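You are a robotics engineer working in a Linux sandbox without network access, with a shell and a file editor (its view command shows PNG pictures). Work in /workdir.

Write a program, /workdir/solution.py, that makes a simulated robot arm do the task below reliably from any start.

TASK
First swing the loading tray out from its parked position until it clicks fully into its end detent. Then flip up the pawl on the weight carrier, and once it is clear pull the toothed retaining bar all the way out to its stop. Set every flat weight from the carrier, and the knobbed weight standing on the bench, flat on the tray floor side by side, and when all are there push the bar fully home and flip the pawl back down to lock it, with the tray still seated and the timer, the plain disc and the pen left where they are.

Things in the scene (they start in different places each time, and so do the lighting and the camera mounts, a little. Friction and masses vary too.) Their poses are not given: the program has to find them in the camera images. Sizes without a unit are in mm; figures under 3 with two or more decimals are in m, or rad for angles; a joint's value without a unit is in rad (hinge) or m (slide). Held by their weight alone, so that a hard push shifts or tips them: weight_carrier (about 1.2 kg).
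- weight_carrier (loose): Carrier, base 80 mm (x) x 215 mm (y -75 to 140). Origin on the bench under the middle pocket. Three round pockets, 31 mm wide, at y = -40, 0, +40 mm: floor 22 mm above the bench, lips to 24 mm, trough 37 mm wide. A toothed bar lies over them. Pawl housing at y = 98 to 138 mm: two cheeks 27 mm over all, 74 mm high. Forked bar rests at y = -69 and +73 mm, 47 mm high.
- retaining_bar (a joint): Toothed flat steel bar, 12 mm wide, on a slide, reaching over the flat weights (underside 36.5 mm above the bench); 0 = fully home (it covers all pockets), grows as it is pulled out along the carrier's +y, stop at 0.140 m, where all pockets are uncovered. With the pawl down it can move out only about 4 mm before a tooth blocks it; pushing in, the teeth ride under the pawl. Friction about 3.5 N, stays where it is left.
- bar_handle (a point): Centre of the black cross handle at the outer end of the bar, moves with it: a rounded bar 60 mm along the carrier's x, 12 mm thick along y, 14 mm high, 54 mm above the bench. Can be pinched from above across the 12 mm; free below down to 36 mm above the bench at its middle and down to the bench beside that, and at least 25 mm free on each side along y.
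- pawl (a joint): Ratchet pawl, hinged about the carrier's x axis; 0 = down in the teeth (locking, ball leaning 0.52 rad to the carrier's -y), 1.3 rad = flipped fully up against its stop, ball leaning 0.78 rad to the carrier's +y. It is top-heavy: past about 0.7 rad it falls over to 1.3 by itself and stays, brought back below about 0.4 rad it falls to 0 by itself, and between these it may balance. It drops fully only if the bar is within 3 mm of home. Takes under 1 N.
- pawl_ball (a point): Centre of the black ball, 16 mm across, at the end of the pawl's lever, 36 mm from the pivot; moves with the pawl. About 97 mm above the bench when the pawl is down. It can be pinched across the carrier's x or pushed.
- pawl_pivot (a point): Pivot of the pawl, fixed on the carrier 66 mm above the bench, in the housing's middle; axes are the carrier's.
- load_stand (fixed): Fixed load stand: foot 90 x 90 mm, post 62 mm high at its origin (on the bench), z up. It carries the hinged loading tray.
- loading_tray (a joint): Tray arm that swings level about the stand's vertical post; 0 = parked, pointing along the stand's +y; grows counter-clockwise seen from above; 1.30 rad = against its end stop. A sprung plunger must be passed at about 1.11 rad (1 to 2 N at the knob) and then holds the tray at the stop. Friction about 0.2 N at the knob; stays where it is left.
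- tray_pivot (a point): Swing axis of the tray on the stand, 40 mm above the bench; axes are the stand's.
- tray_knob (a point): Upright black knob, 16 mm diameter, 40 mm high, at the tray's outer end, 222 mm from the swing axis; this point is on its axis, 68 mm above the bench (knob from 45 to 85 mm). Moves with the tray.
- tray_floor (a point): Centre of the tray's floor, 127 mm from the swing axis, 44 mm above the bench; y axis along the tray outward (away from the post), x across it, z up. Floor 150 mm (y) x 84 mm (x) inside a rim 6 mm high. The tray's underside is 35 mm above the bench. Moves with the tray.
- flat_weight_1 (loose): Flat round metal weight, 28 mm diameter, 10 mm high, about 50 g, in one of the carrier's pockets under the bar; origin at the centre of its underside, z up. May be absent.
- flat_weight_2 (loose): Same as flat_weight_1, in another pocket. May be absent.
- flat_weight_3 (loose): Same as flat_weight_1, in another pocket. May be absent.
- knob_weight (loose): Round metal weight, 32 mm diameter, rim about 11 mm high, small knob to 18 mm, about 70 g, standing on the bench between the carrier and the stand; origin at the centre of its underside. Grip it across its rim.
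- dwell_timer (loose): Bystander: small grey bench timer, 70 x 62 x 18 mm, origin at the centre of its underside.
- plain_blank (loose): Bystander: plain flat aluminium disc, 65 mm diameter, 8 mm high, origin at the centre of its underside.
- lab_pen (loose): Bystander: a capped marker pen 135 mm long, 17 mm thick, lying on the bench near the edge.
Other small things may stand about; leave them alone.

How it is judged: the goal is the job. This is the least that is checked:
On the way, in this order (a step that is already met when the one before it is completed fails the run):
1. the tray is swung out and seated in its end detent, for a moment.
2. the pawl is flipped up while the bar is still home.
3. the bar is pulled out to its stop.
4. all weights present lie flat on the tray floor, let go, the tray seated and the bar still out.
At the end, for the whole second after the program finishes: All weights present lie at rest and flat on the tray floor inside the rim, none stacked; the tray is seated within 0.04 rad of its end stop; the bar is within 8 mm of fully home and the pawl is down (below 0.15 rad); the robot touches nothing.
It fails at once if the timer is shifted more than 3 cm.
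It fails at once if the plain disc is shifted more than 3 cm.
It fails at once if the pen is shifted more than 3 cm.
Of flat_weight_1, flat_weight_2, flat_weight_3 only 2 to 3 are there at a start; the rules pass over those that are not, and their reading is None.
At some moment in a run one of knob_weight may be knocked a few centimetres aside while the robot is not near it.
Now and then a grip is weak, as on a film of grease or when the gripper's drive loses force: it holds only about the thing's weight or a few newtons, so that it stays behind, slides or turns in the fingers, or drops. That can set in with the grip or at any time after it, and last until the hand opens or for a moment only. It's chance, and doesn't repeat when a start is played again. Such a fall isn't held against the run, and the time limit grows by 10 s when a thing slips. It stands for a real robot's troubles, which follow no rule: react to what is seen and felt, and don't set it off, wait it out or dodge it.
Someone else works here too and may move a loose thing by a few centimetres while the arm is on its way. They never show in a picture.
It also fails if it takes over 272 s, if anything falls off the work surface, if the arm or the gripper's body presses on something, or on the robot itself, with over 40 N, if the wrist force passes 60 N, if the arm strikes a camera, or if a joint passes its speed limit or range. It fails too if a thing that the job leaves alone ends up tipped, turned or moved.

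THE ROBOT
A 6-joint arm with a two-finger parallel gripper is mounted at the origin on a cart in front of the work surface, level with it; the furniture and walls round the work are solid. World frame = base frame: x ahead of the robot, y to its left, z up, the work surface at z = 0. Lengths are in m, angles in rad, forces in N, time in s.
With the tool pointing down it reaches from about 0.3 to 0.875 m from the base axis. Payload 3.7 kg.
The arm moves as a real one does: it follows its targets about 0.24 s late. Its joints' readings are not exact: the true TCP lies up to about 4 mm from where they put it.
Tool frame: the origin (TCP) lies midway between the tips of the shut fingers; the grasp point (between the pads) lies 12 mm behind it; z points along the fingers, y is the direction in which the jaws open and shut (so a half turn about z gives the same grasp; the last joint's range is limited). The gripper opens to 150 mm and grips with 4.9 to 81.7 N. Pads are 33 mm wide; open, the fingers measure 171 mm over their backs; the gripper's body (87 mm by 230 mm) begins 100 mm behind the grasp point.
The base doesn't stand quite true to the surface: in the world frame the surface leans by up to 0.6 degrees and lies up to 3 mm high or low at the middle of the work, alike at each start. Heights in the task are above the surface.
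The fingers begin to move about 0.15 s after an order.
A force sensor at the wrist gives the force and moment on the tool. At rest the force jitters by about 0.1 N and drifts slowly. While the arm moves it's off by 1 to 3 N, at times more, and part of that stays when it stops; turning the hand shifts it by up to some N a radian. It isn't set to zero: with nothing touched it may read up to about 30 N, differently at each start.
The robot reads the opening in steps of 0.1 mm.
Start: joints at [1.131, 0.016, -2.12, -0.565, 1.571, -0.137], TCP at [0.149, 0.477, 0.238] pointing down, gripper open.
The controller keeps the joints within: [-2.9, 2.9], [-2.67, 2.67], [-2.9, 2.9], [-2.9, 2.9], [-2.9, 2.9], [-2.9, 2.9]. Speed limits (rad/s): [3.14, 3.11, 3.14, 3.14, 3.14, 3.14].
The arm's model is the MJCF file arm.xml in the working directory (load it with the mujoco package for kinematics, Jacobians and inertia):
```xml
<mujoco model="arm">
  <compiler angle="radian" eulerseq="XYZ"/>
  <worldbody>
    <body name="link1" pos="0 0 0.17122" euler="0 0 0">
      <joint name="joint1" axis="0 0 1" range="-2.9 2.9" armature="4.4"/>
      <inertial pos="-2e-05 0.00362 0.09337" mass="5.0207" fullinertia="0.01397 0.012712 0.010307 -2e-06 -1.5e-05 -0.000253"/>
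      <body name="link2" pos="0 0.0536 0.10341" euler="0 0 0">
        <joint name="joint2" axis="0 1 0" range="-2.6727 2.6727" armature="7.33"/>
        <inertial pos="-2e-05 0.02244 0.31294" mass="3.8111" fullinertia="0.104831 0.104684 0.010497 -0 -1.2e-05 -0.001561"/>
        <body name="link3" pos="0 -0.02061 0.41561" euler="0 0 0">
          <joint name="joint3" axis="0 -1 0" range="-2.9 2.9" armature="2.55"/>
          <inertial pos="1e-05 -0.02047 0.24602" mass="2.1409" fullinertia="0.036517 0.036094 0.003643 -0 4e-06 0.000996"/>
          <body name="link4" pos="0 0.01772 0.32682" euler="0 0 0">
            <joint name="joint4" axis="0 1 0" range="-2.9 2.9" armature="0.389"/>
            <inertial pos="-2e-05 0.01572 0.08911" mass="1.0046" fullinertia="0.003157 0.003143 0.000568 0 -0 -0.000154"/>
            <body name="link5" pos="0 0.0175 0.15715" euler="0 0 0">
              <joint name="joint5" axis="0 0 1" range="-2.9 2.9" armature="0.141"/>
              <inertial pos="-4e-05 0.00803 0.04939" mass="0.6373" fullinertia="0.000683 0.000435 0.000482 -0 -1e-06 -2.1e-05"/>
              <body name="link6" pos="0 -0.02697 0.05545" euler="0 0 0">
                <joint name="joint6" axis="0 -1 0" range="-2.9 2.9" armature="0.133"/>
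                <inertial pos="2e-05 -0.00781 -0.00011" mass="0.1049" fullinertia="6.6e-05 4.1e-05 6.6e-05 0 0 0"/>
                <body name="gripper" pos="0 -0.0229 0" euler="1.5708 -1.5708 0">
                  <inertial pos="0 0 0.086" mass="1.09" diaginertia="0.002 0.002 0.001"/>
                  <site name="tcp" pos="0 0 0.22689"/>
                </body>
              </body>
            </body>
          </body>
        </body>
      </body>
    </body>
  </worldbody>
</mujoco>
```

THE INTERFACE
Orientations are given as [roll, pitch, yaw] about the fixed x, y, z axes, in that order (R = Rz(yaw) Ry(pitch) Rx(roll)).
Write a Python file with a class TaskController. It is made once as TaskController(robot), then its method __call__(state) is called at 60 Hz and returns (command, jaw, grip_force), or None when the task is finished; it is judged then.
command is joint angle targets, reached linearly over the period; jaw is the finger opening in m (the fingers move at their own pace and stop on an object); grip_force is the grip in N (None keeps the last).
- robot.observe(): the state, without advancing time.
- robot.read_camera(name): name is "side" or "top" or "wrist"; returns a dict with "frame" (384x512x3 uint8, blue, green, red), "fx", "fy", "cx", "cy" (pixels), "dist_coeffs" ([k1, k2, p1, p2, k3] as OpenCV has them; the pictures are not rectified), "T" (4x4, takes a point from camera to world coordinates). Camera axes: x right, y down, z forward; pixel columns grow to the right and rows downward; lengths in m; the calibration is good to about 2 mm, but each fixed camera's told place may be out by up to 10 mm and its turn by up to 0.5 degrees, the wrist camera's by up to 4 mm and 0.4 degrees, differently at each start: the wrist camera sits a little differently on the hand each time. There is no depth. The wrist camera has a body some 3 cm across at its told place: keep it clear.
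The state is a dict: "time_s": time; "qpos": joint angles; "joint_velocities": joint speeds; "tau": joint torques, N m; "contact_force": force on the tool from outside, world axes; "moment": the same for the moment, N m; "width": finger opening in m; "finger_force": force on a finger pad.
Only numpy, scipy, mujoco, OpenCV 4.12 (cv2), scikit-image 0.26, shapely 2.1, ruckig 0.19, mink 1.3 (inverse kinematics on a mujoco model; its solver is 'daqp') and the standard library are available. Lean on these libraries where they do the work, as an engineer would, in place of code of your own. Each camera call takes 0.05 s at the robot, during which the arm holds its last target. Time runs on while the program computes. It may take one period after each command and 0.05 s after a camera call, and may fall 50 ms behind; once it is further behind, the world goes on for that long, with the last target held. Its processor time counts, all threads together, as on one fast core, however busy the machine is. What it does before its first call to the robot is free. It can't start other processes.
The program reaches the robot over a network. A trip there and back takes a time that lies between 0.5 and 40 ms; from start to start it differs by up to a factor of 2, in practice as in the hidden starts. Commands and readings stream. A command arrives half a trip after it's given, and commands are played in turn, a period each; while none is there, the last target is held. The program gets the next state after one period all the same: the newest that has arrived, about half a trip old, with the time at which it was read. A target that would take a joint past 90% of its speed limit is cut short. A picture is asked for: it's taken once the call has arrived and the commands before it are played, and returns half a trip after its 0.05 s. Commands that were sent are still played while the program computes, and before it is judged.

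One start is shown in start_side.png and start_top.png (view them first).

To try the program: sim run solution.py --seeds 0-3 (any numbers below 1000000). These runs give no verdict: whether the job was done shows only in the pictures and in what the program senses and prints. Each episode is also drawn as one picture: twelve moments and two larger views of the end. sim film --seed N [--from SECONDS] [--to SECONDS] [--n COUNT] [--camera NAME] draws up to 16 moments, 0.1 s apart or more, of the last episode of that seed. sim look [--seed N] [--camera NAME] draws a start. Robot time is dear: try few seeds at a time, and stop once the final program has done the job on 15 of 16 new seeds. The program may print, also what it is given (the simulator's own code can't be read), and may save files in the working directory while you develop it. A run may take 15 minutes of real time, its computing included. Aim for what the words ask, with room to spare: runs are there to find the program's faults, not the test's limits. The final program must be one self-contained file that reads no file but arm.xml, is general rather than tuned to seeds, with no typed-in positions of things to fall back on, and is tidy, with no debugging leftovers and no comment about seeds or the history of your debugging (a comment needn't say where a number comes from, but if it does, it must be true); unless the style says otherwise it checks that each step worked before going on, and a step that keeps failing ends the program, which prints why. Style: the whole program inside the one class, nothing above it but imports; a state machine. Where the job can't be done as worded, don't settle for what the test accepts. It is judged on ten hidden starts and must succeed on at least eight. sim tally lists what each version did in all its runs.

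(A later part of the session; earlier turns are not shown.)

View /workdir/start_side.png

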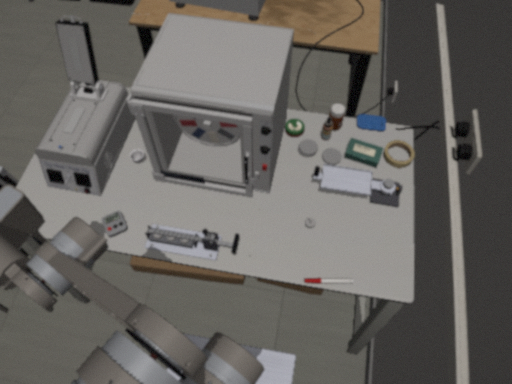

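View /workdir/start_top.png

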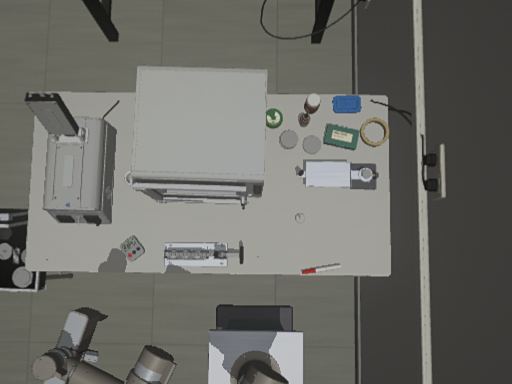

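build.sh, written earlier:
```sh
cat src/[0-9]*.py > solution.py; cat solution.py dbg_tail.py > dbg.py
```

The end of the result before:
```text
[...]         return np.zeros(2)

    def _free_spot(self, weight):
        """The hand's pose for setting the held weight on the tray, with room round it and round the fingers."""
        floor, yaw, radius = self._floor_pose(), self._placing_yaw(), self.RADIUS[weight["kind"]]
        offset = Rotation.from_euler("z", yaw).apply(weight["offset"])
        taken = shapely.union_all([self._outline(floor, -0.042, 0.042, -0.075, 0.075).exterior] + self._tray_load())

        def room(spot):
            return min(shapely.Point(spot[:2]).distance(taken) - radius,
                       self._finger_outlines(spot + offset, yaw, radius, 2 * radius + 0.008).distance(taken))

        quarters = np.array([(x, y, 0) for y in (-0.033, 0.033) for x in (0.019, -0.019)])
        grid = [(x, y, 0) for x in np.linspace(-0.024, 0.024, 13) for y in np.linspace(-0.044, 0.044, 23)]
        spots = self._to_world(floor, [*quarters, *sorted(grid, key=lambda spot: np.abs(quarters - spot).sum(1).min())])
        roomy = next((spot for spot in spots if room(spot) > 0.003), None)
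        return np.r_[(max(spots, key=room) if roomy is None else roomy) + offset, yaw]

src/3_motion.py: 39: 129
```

```bash
cd /workdir; python3 - <<'E'
from ed import *
rep('''name of the next state. A state looks before it acts and looks again afterwards; it is left
    only when the wrist camera shows that its goal is met.''','''name of the next state. Each step is checked, by the wrist camera or by feel, before the next
    one begins, and is tried a limited number of times.''')
rep('''            for self.jaw in np.linspace(self.sensed["width"], diameter + 0.007, 20):
                yield
''','''            for gap in np.linspace(self.sensed["width"], diameter + 0.007, 20):
                self.jaw = gap
                yield
''')
rep('''        self.in_pockets = [other for''','''        self.weight["pose"][:2] = rest[:2]
        self.on_tray.append(self.weight)
        self.in_pockets = [other for''')
between("        self.on_tray, self.misplaced = [], []\n        for weight",'        return "choose"','''        expected = [weight["pose"][:2] for weight in self.on_tray]
        found = [weight for kind in self.RADIUS for weight in self._find_weights(view, kind, floor[:3], 0.09, self.FAINT)
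                 if weight["score"] > self.CLEAR or any(np.linalg.norm(weight["pose"][:2] - e) < 0.005 for e in expected)]
        weights = []
        for weight in self._distinct(found):
            radius = self.RADIUS[weight["kind"]]
            overhang = (abs(self._to_local(floor, weight["pose"][:3])[:2]) + radius - [0.042, 0.075]).max()
            if overhang < radius + 0.002:
                weights.append(dict(weight, uneven=overhang > 0.002))
        for i, weight in enumerate(weights):
            weight["uneven"] |= any(self._gap(weight, other) < -0.002 for other in weights[i + 1:])
        self.misplaced = [weight for weight in weights if weight["uneven"]]
        self.on_tray = [weight for weight in weights if not weight["uneven"]]
''')
rep("least=0.56","least=CLEAR");rep('weight["score"] > 0.54','weight["score"] > self.CLEAR');rep("0.16, 0.42)","0.16, self.FAINT)")
rep('''    # Limits of speed and acceleration
    FAST, CARRY, SLOW = (0.40, 1.3), (0.28, 0.6), (0.08, 0.4)
''','''    CLEAR, FAINT = 0.56, 0.42                   # scores of a sure and of a possible sighting of a weight

    FAST, CARRY, SLOW = (0.40, 1.3), (0.28, 0.6), (0.08, 0.4)       # speed and acceleration
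''')
rep("if sunk >= self.MAX_SINK and mean[2] < 3.0:",'if (sunk >= self.MAX_SINK and mean[2] < 3.0) or self.sensed["width"] > 0.017:')
rep('''            push = self.sensed["contact_force"] - at_rest
            if np.linalg.norm(push) > force_limit and np.linalg.norm(self.sensed["contact_force"] - self.unloaded) > force_limit:''','''            if min(np.linalg.norm(self.sensed["contact_force"] - zero) for zero in (at_start, self.unloaded)) > force_limit:''')
rep('        at_rest = np.array(self.sensed["contact_force"])\n','        at_start = np.array(self.sensed["contact_force"])\n')
rep('''        self._attempt(1, "a weight is nowhere to be seen")''','''        self._attempt(1, "a weight is nowhere to be seen")''')
rep('f"{complaint} after {limit} tries"','f"{complaint}, and the tries allowed for that are used up"')
E
sh build.sh; for s in $(seq 20 43); do sim look --seed $s --camera top >/dev/null; done; python3 - <<'E'
from off import *
top=load('88102')[2]
for s in range(20,44):
    v=dict(top,frame=cv2.imread(f'pics/look_{s}.png'));(c,a),(r,b)=t._rough_carrier(v),t._rough_tray(v);print(s,c[[0,1,5]],'%.2f'%a,r[[0,1,5]],'%.2f'%b)
E
sed -i 's/s.n>2/s.n>3/; s/(.052,.055)/(.054,.055,.056)/; s/(-.02,.05)/(-.04,.055,.01)/' edge_tail.py; cat dbg.py edge_tail.py > edge.py; sim run edge.py --seeds 9; awk '$1>85' $(ls -t d/*.txt|head -1) | grep -E "==>" | grep -v choose| paste - - - -
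```

```text
20 [ 0.41    0.235  -3.1416] 0.75 [ 0.6429 -0.3866  0.1396] 0.81
21 [ 0.4208  0.2649 -3.0718] 0.86 [ 0.6879 -0.3566  0.1396] 0.88
22 [ 0.4258  0.2449 -3.0718] 0.87 [ 0.6365 -0.3823  0.0698] 0.93
23 [ 0.405   0.225  -3.1416] 0.81 [ 0.6565 -0.3823  0.0698] 0.85
24 [ 0.4308  0.2499 -3.0718] 0.87 [ 0.635  -0.3725  0.    ] 0.89
25 [ 0.4158  0.2249 -3.0718] 0.84 [ 0.6665 -0.3973  0.0698] 0.89
26 [ 0.445   0.23   -3.1416] 0.82 [ 0.6815 -0.3723  0.0698] 0.90
27 [0.4392 0.2399 3.0718] 0.86 [ 0.6565 -0.3773  0.0698] 0.90
28 [ 0.4308  0.2599 -3.0718] 0.90 [ 0.6529 -0.3716  0.1396] 0.90
29 [ 0.43    0.255  -3.1416] 0.78 [ 0.615  -0.3475  0.    ] 0.83
30 [ 0.4416  0.2194 -3.002 ] 0.84 [ 0.68   -0.3775  0.    ] 0.90
seed 9: ran (210.02 s, 27.62 s of it while the program computed)
  peaks (forces smoothed over 0.04 s; joint_speed as a share of its limit): {'wrist_N': 17.5, 'joint_speed': 0.64}; upsets: ['knob_weight was moved 22 mm at 10.9 s', 'knob_weight knocked at 44.5 s']
  printed:
    log 01775
    Giving up in state 'search': a weight is nowhere to be seen, and the tries allowed for that are used up.
    carrier [ 0.4393  0.2331 -3.0516  0.1407  1.2918] from [0.4366 0.2365] stand [ 0.6759 -0.3403  0.0853  1.3026] {'the pockets are not empty': 3, 'not all weights are on the tray': 5, 'a weight is still standing on its edge': 2, 'a weight is nowhere to be seen': 2}
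seed 9 drawn, picture: /workdir/pics/film_22_9.png
1 run
  88.0 ==> place	  89.5 ==> inspect tray	  92.1 ==> view pockets	  95.7 ==> search
  98.9 ==> approach	 101.3 ==> grip	 106.8 ==> carry	 108.9 ==> place
 110.3 ==> inspect tray	 112.9 ==> search	 114.7 ==> approach	 117.4 ==> grip
 122.6 ==> carry	 124.8 ==> place	 129.0 ==> inspect tray	 132.3 ==> search
 134.1 ==> topple	 141.5 ==> search	 144.4 ==> topple	 152.0 ==> search
 154.1 ==> approach	 156.4 ==> grip	 161.5 ==> carry	 163.7 ==> place
 167.8 ==> inspect tray	 171.1 ==> search	 186.7 ==> inspect tray	 192.1 ==> search
 207.8 ==> park	 208.7 ==> done		
[ WARN:0@13.419] global loadsave.cpp:275 findDecoder imread_('pics/look_31.png'): can't open/read file: check file path/integrity
Traceback (most recent call last):
  File "<stdin>", line 4, in <module>
  File "/workdir/solution.py", line 1220, in _rough_carrier
    return self._find_from_above(view, [
           ~~~~~~~~~~~~~~~~~~~~~^^^^^^^^
  File "/workdir/solution.py", line 1199, in _find_from_above
    grey = cv2.GaussianBlur(view["frame"].astype(np.float32).mean(2), (0, 0), 1.0)
                            ^^^^^^^^^^^^^^^^^^^^
AttributeError: 'NoneType' object has no attribute 'astype'
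```

```bash
cd /workdir; ls pics | grep look | wc -l; sim look --seed 31 --camera top; awk '$1>132 && $1<187' d/01775.txt | grep -E " w |==>" | cut -c1-150; python3 - <<'E'
from off import *
a=load('01775')[0]
f=lambda s,x:min(s,key=lambda v:abs(v['t']-x))
mont([draw(f(a,x)) for x in (136.3,142.8,146.5,154,169.6,172.8)],2)
E
```

View /workdir/m.png

```text
30
picture: /workdir/pics/look_31.png
 132.3 ==> search
 134.1   w flat [ 0.5971 -0.2838  0.0042] 0.57 [ 0.5846 -0.3243  0.0042] 0.48
 134.1 ==> topple
 141.5 ==> search
 144.4   w flat [ 0.4485 -0.3008  0.0048] 0.50
 144.4 ==> topple
 152.0 ==> search
 154.1   w flat [ 0.5159 -0.1796  0.0042] 0.79 [ 0.597  -0.2838  0.0042] 0.55 [ 0.5847 -0.3244  0.0042] 0.49
 154.1 ==> approach
 156.4   w flat [ 0.5157 -0.1795  0.0042] 0.90
 156.4 ==> grip
 159.7   feel True left 2.9 mm [ 0.5157 -0.1796  0.0021  0.3999] F [-8.   4.8 13.5] w 42.0
 161.5 ==> carry
 163.7 ==> place
 167.3   feel True left 7.1 mm [ 0.5802 -0.3419  0.0484  1.3874] F [-0.5  0.4  2. ] w 26.9
 167.8 ==> inspect tray
 169.7   w flat [ 0.5805 -0.3427  0.0501] 0.82 [ 0.5864 -0.303   0.0501] 0.64
 169.7   w knobbed [ 0.5882 -0.3037  0.0501] 0.80 [ 0.5793 -0.3402  0.0501] 0.62
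 169.7 ==> choose
 171.1 ==> search
 172.9   w flat [ 0.597  -0.2837  0.0042] 0.58 [ 0.5847 -0.3243  0.0042] 0.46
 174.9   w flat [ 0.5704 -0.361   0.0049] 0.65 [ 0.5978 -0.2827  0.0049] 0.45 [ 0.5729 -0.317   0.0049] 0.43
 177.2   w flat [ 0.4483 -0.3008  0.0048] 0.49
 186.7 ==> inspect tray
```

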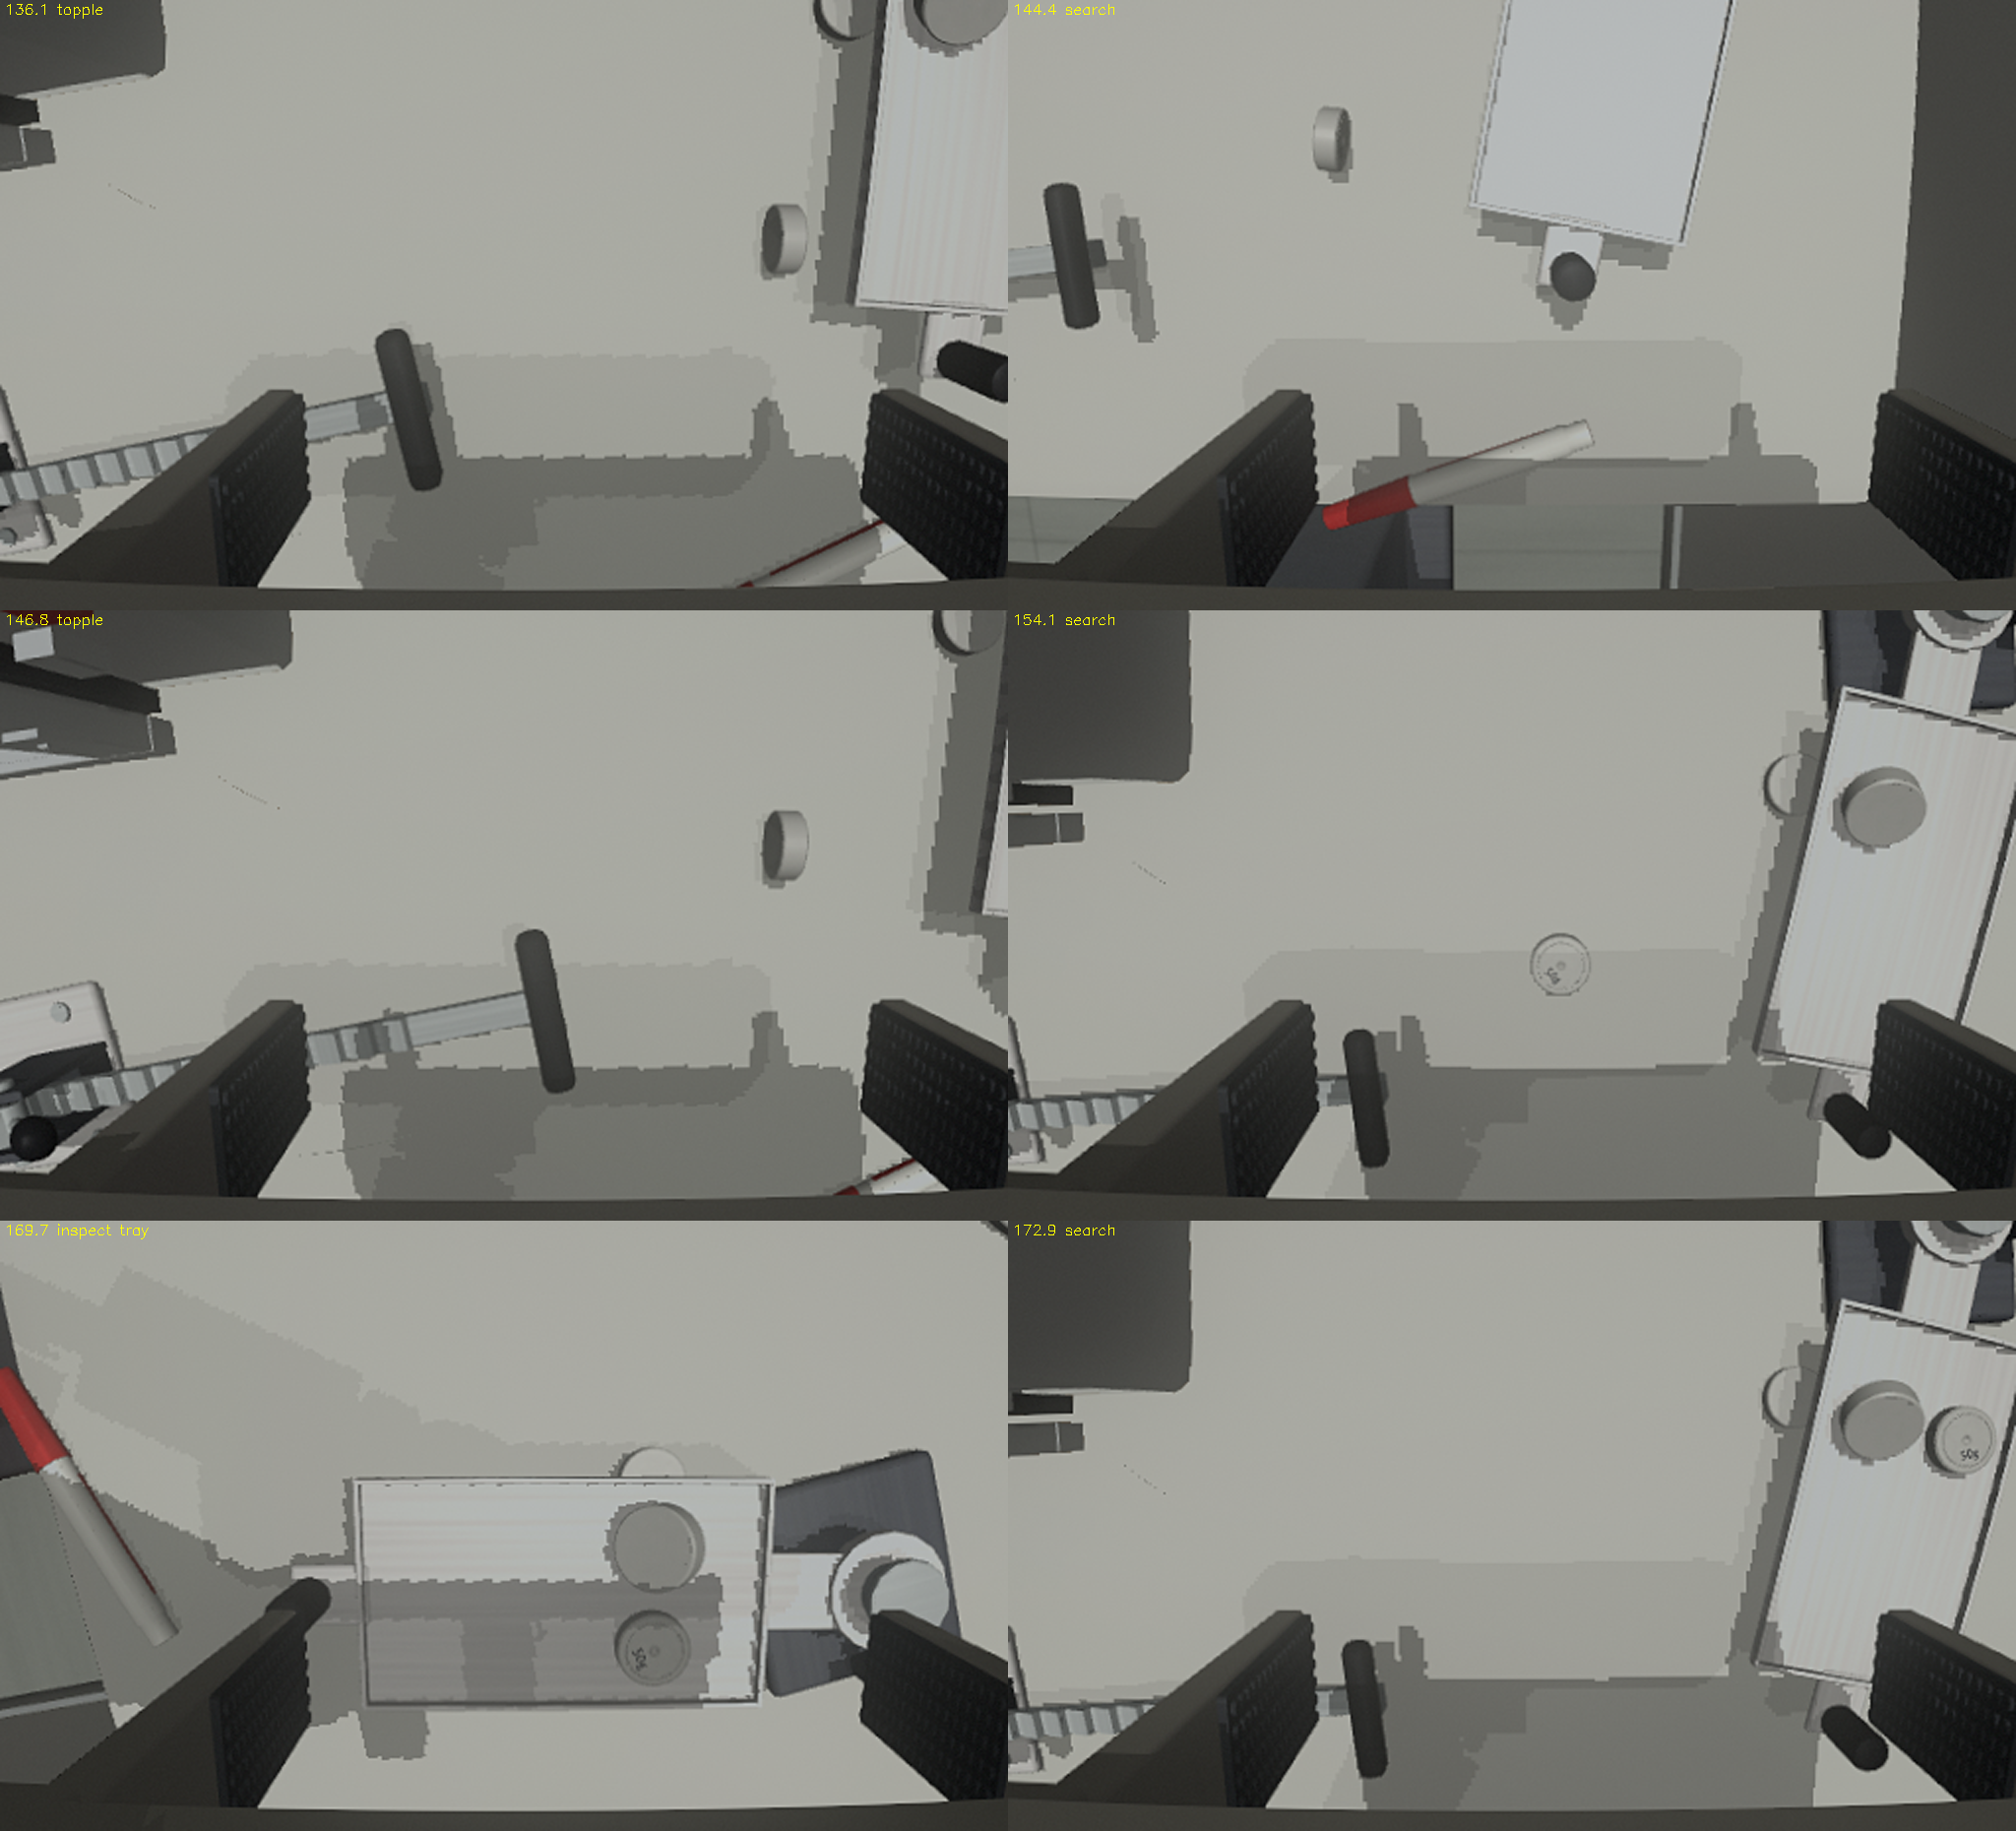

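```bash
cd /workdir; python3 - <<'E'
from ed import *
rep("    def _agreement(",'''    def _knob_score(self, view, pose):
        """How clearly the knobbed weight's knob shows: not at all if the weight lies upside down."""
        edges = self._circle((0, 0, self.TOP["knobbed"]), 0.005, 0)
        pose, _, _ = self._fit([view], lambda *_: edges, pose, [0.001, 0.001, 0, 0, 0, 0], reaches=(3, 2))
        return self._agreement(view, lambda *_: edges, pose).mean()

    def _agreement(''')
E
sh build.sh; python3 - <<'E'
from off import *
import glob
for f in glob.glob('d/[0-9][0-9][0-9][0-9][0-9].pkl'):
    o=[]
    for s in pickle.load(open(f,'rb'))[0]:
        if s['state']!='inspect tray':continue
        v=use(s)
        o+=['%.2f'%t._knob_score(v,w['pose']) for w in t._distinct([w for k in t.RADIUS for w in t._find_weights(v,k,t._floor_pose()[:3],.09)]) if w['kind']=='knobbed']
    print(f,o)
E
```

```text
d/12491.pkl ['0.79']
d/59275.pkl ['0.63']
d/60719.pkl ['0.57']
d/01775.pkl ['0.01', '0.01', '0.01']
d/88102.pkl ['0.66']
d/11676.pkl ['0.82']
d/00447.pkl ['0.69']
d/15540.pkl ['0.50', '0.58']
d/42379.pkl ['0.62']
```

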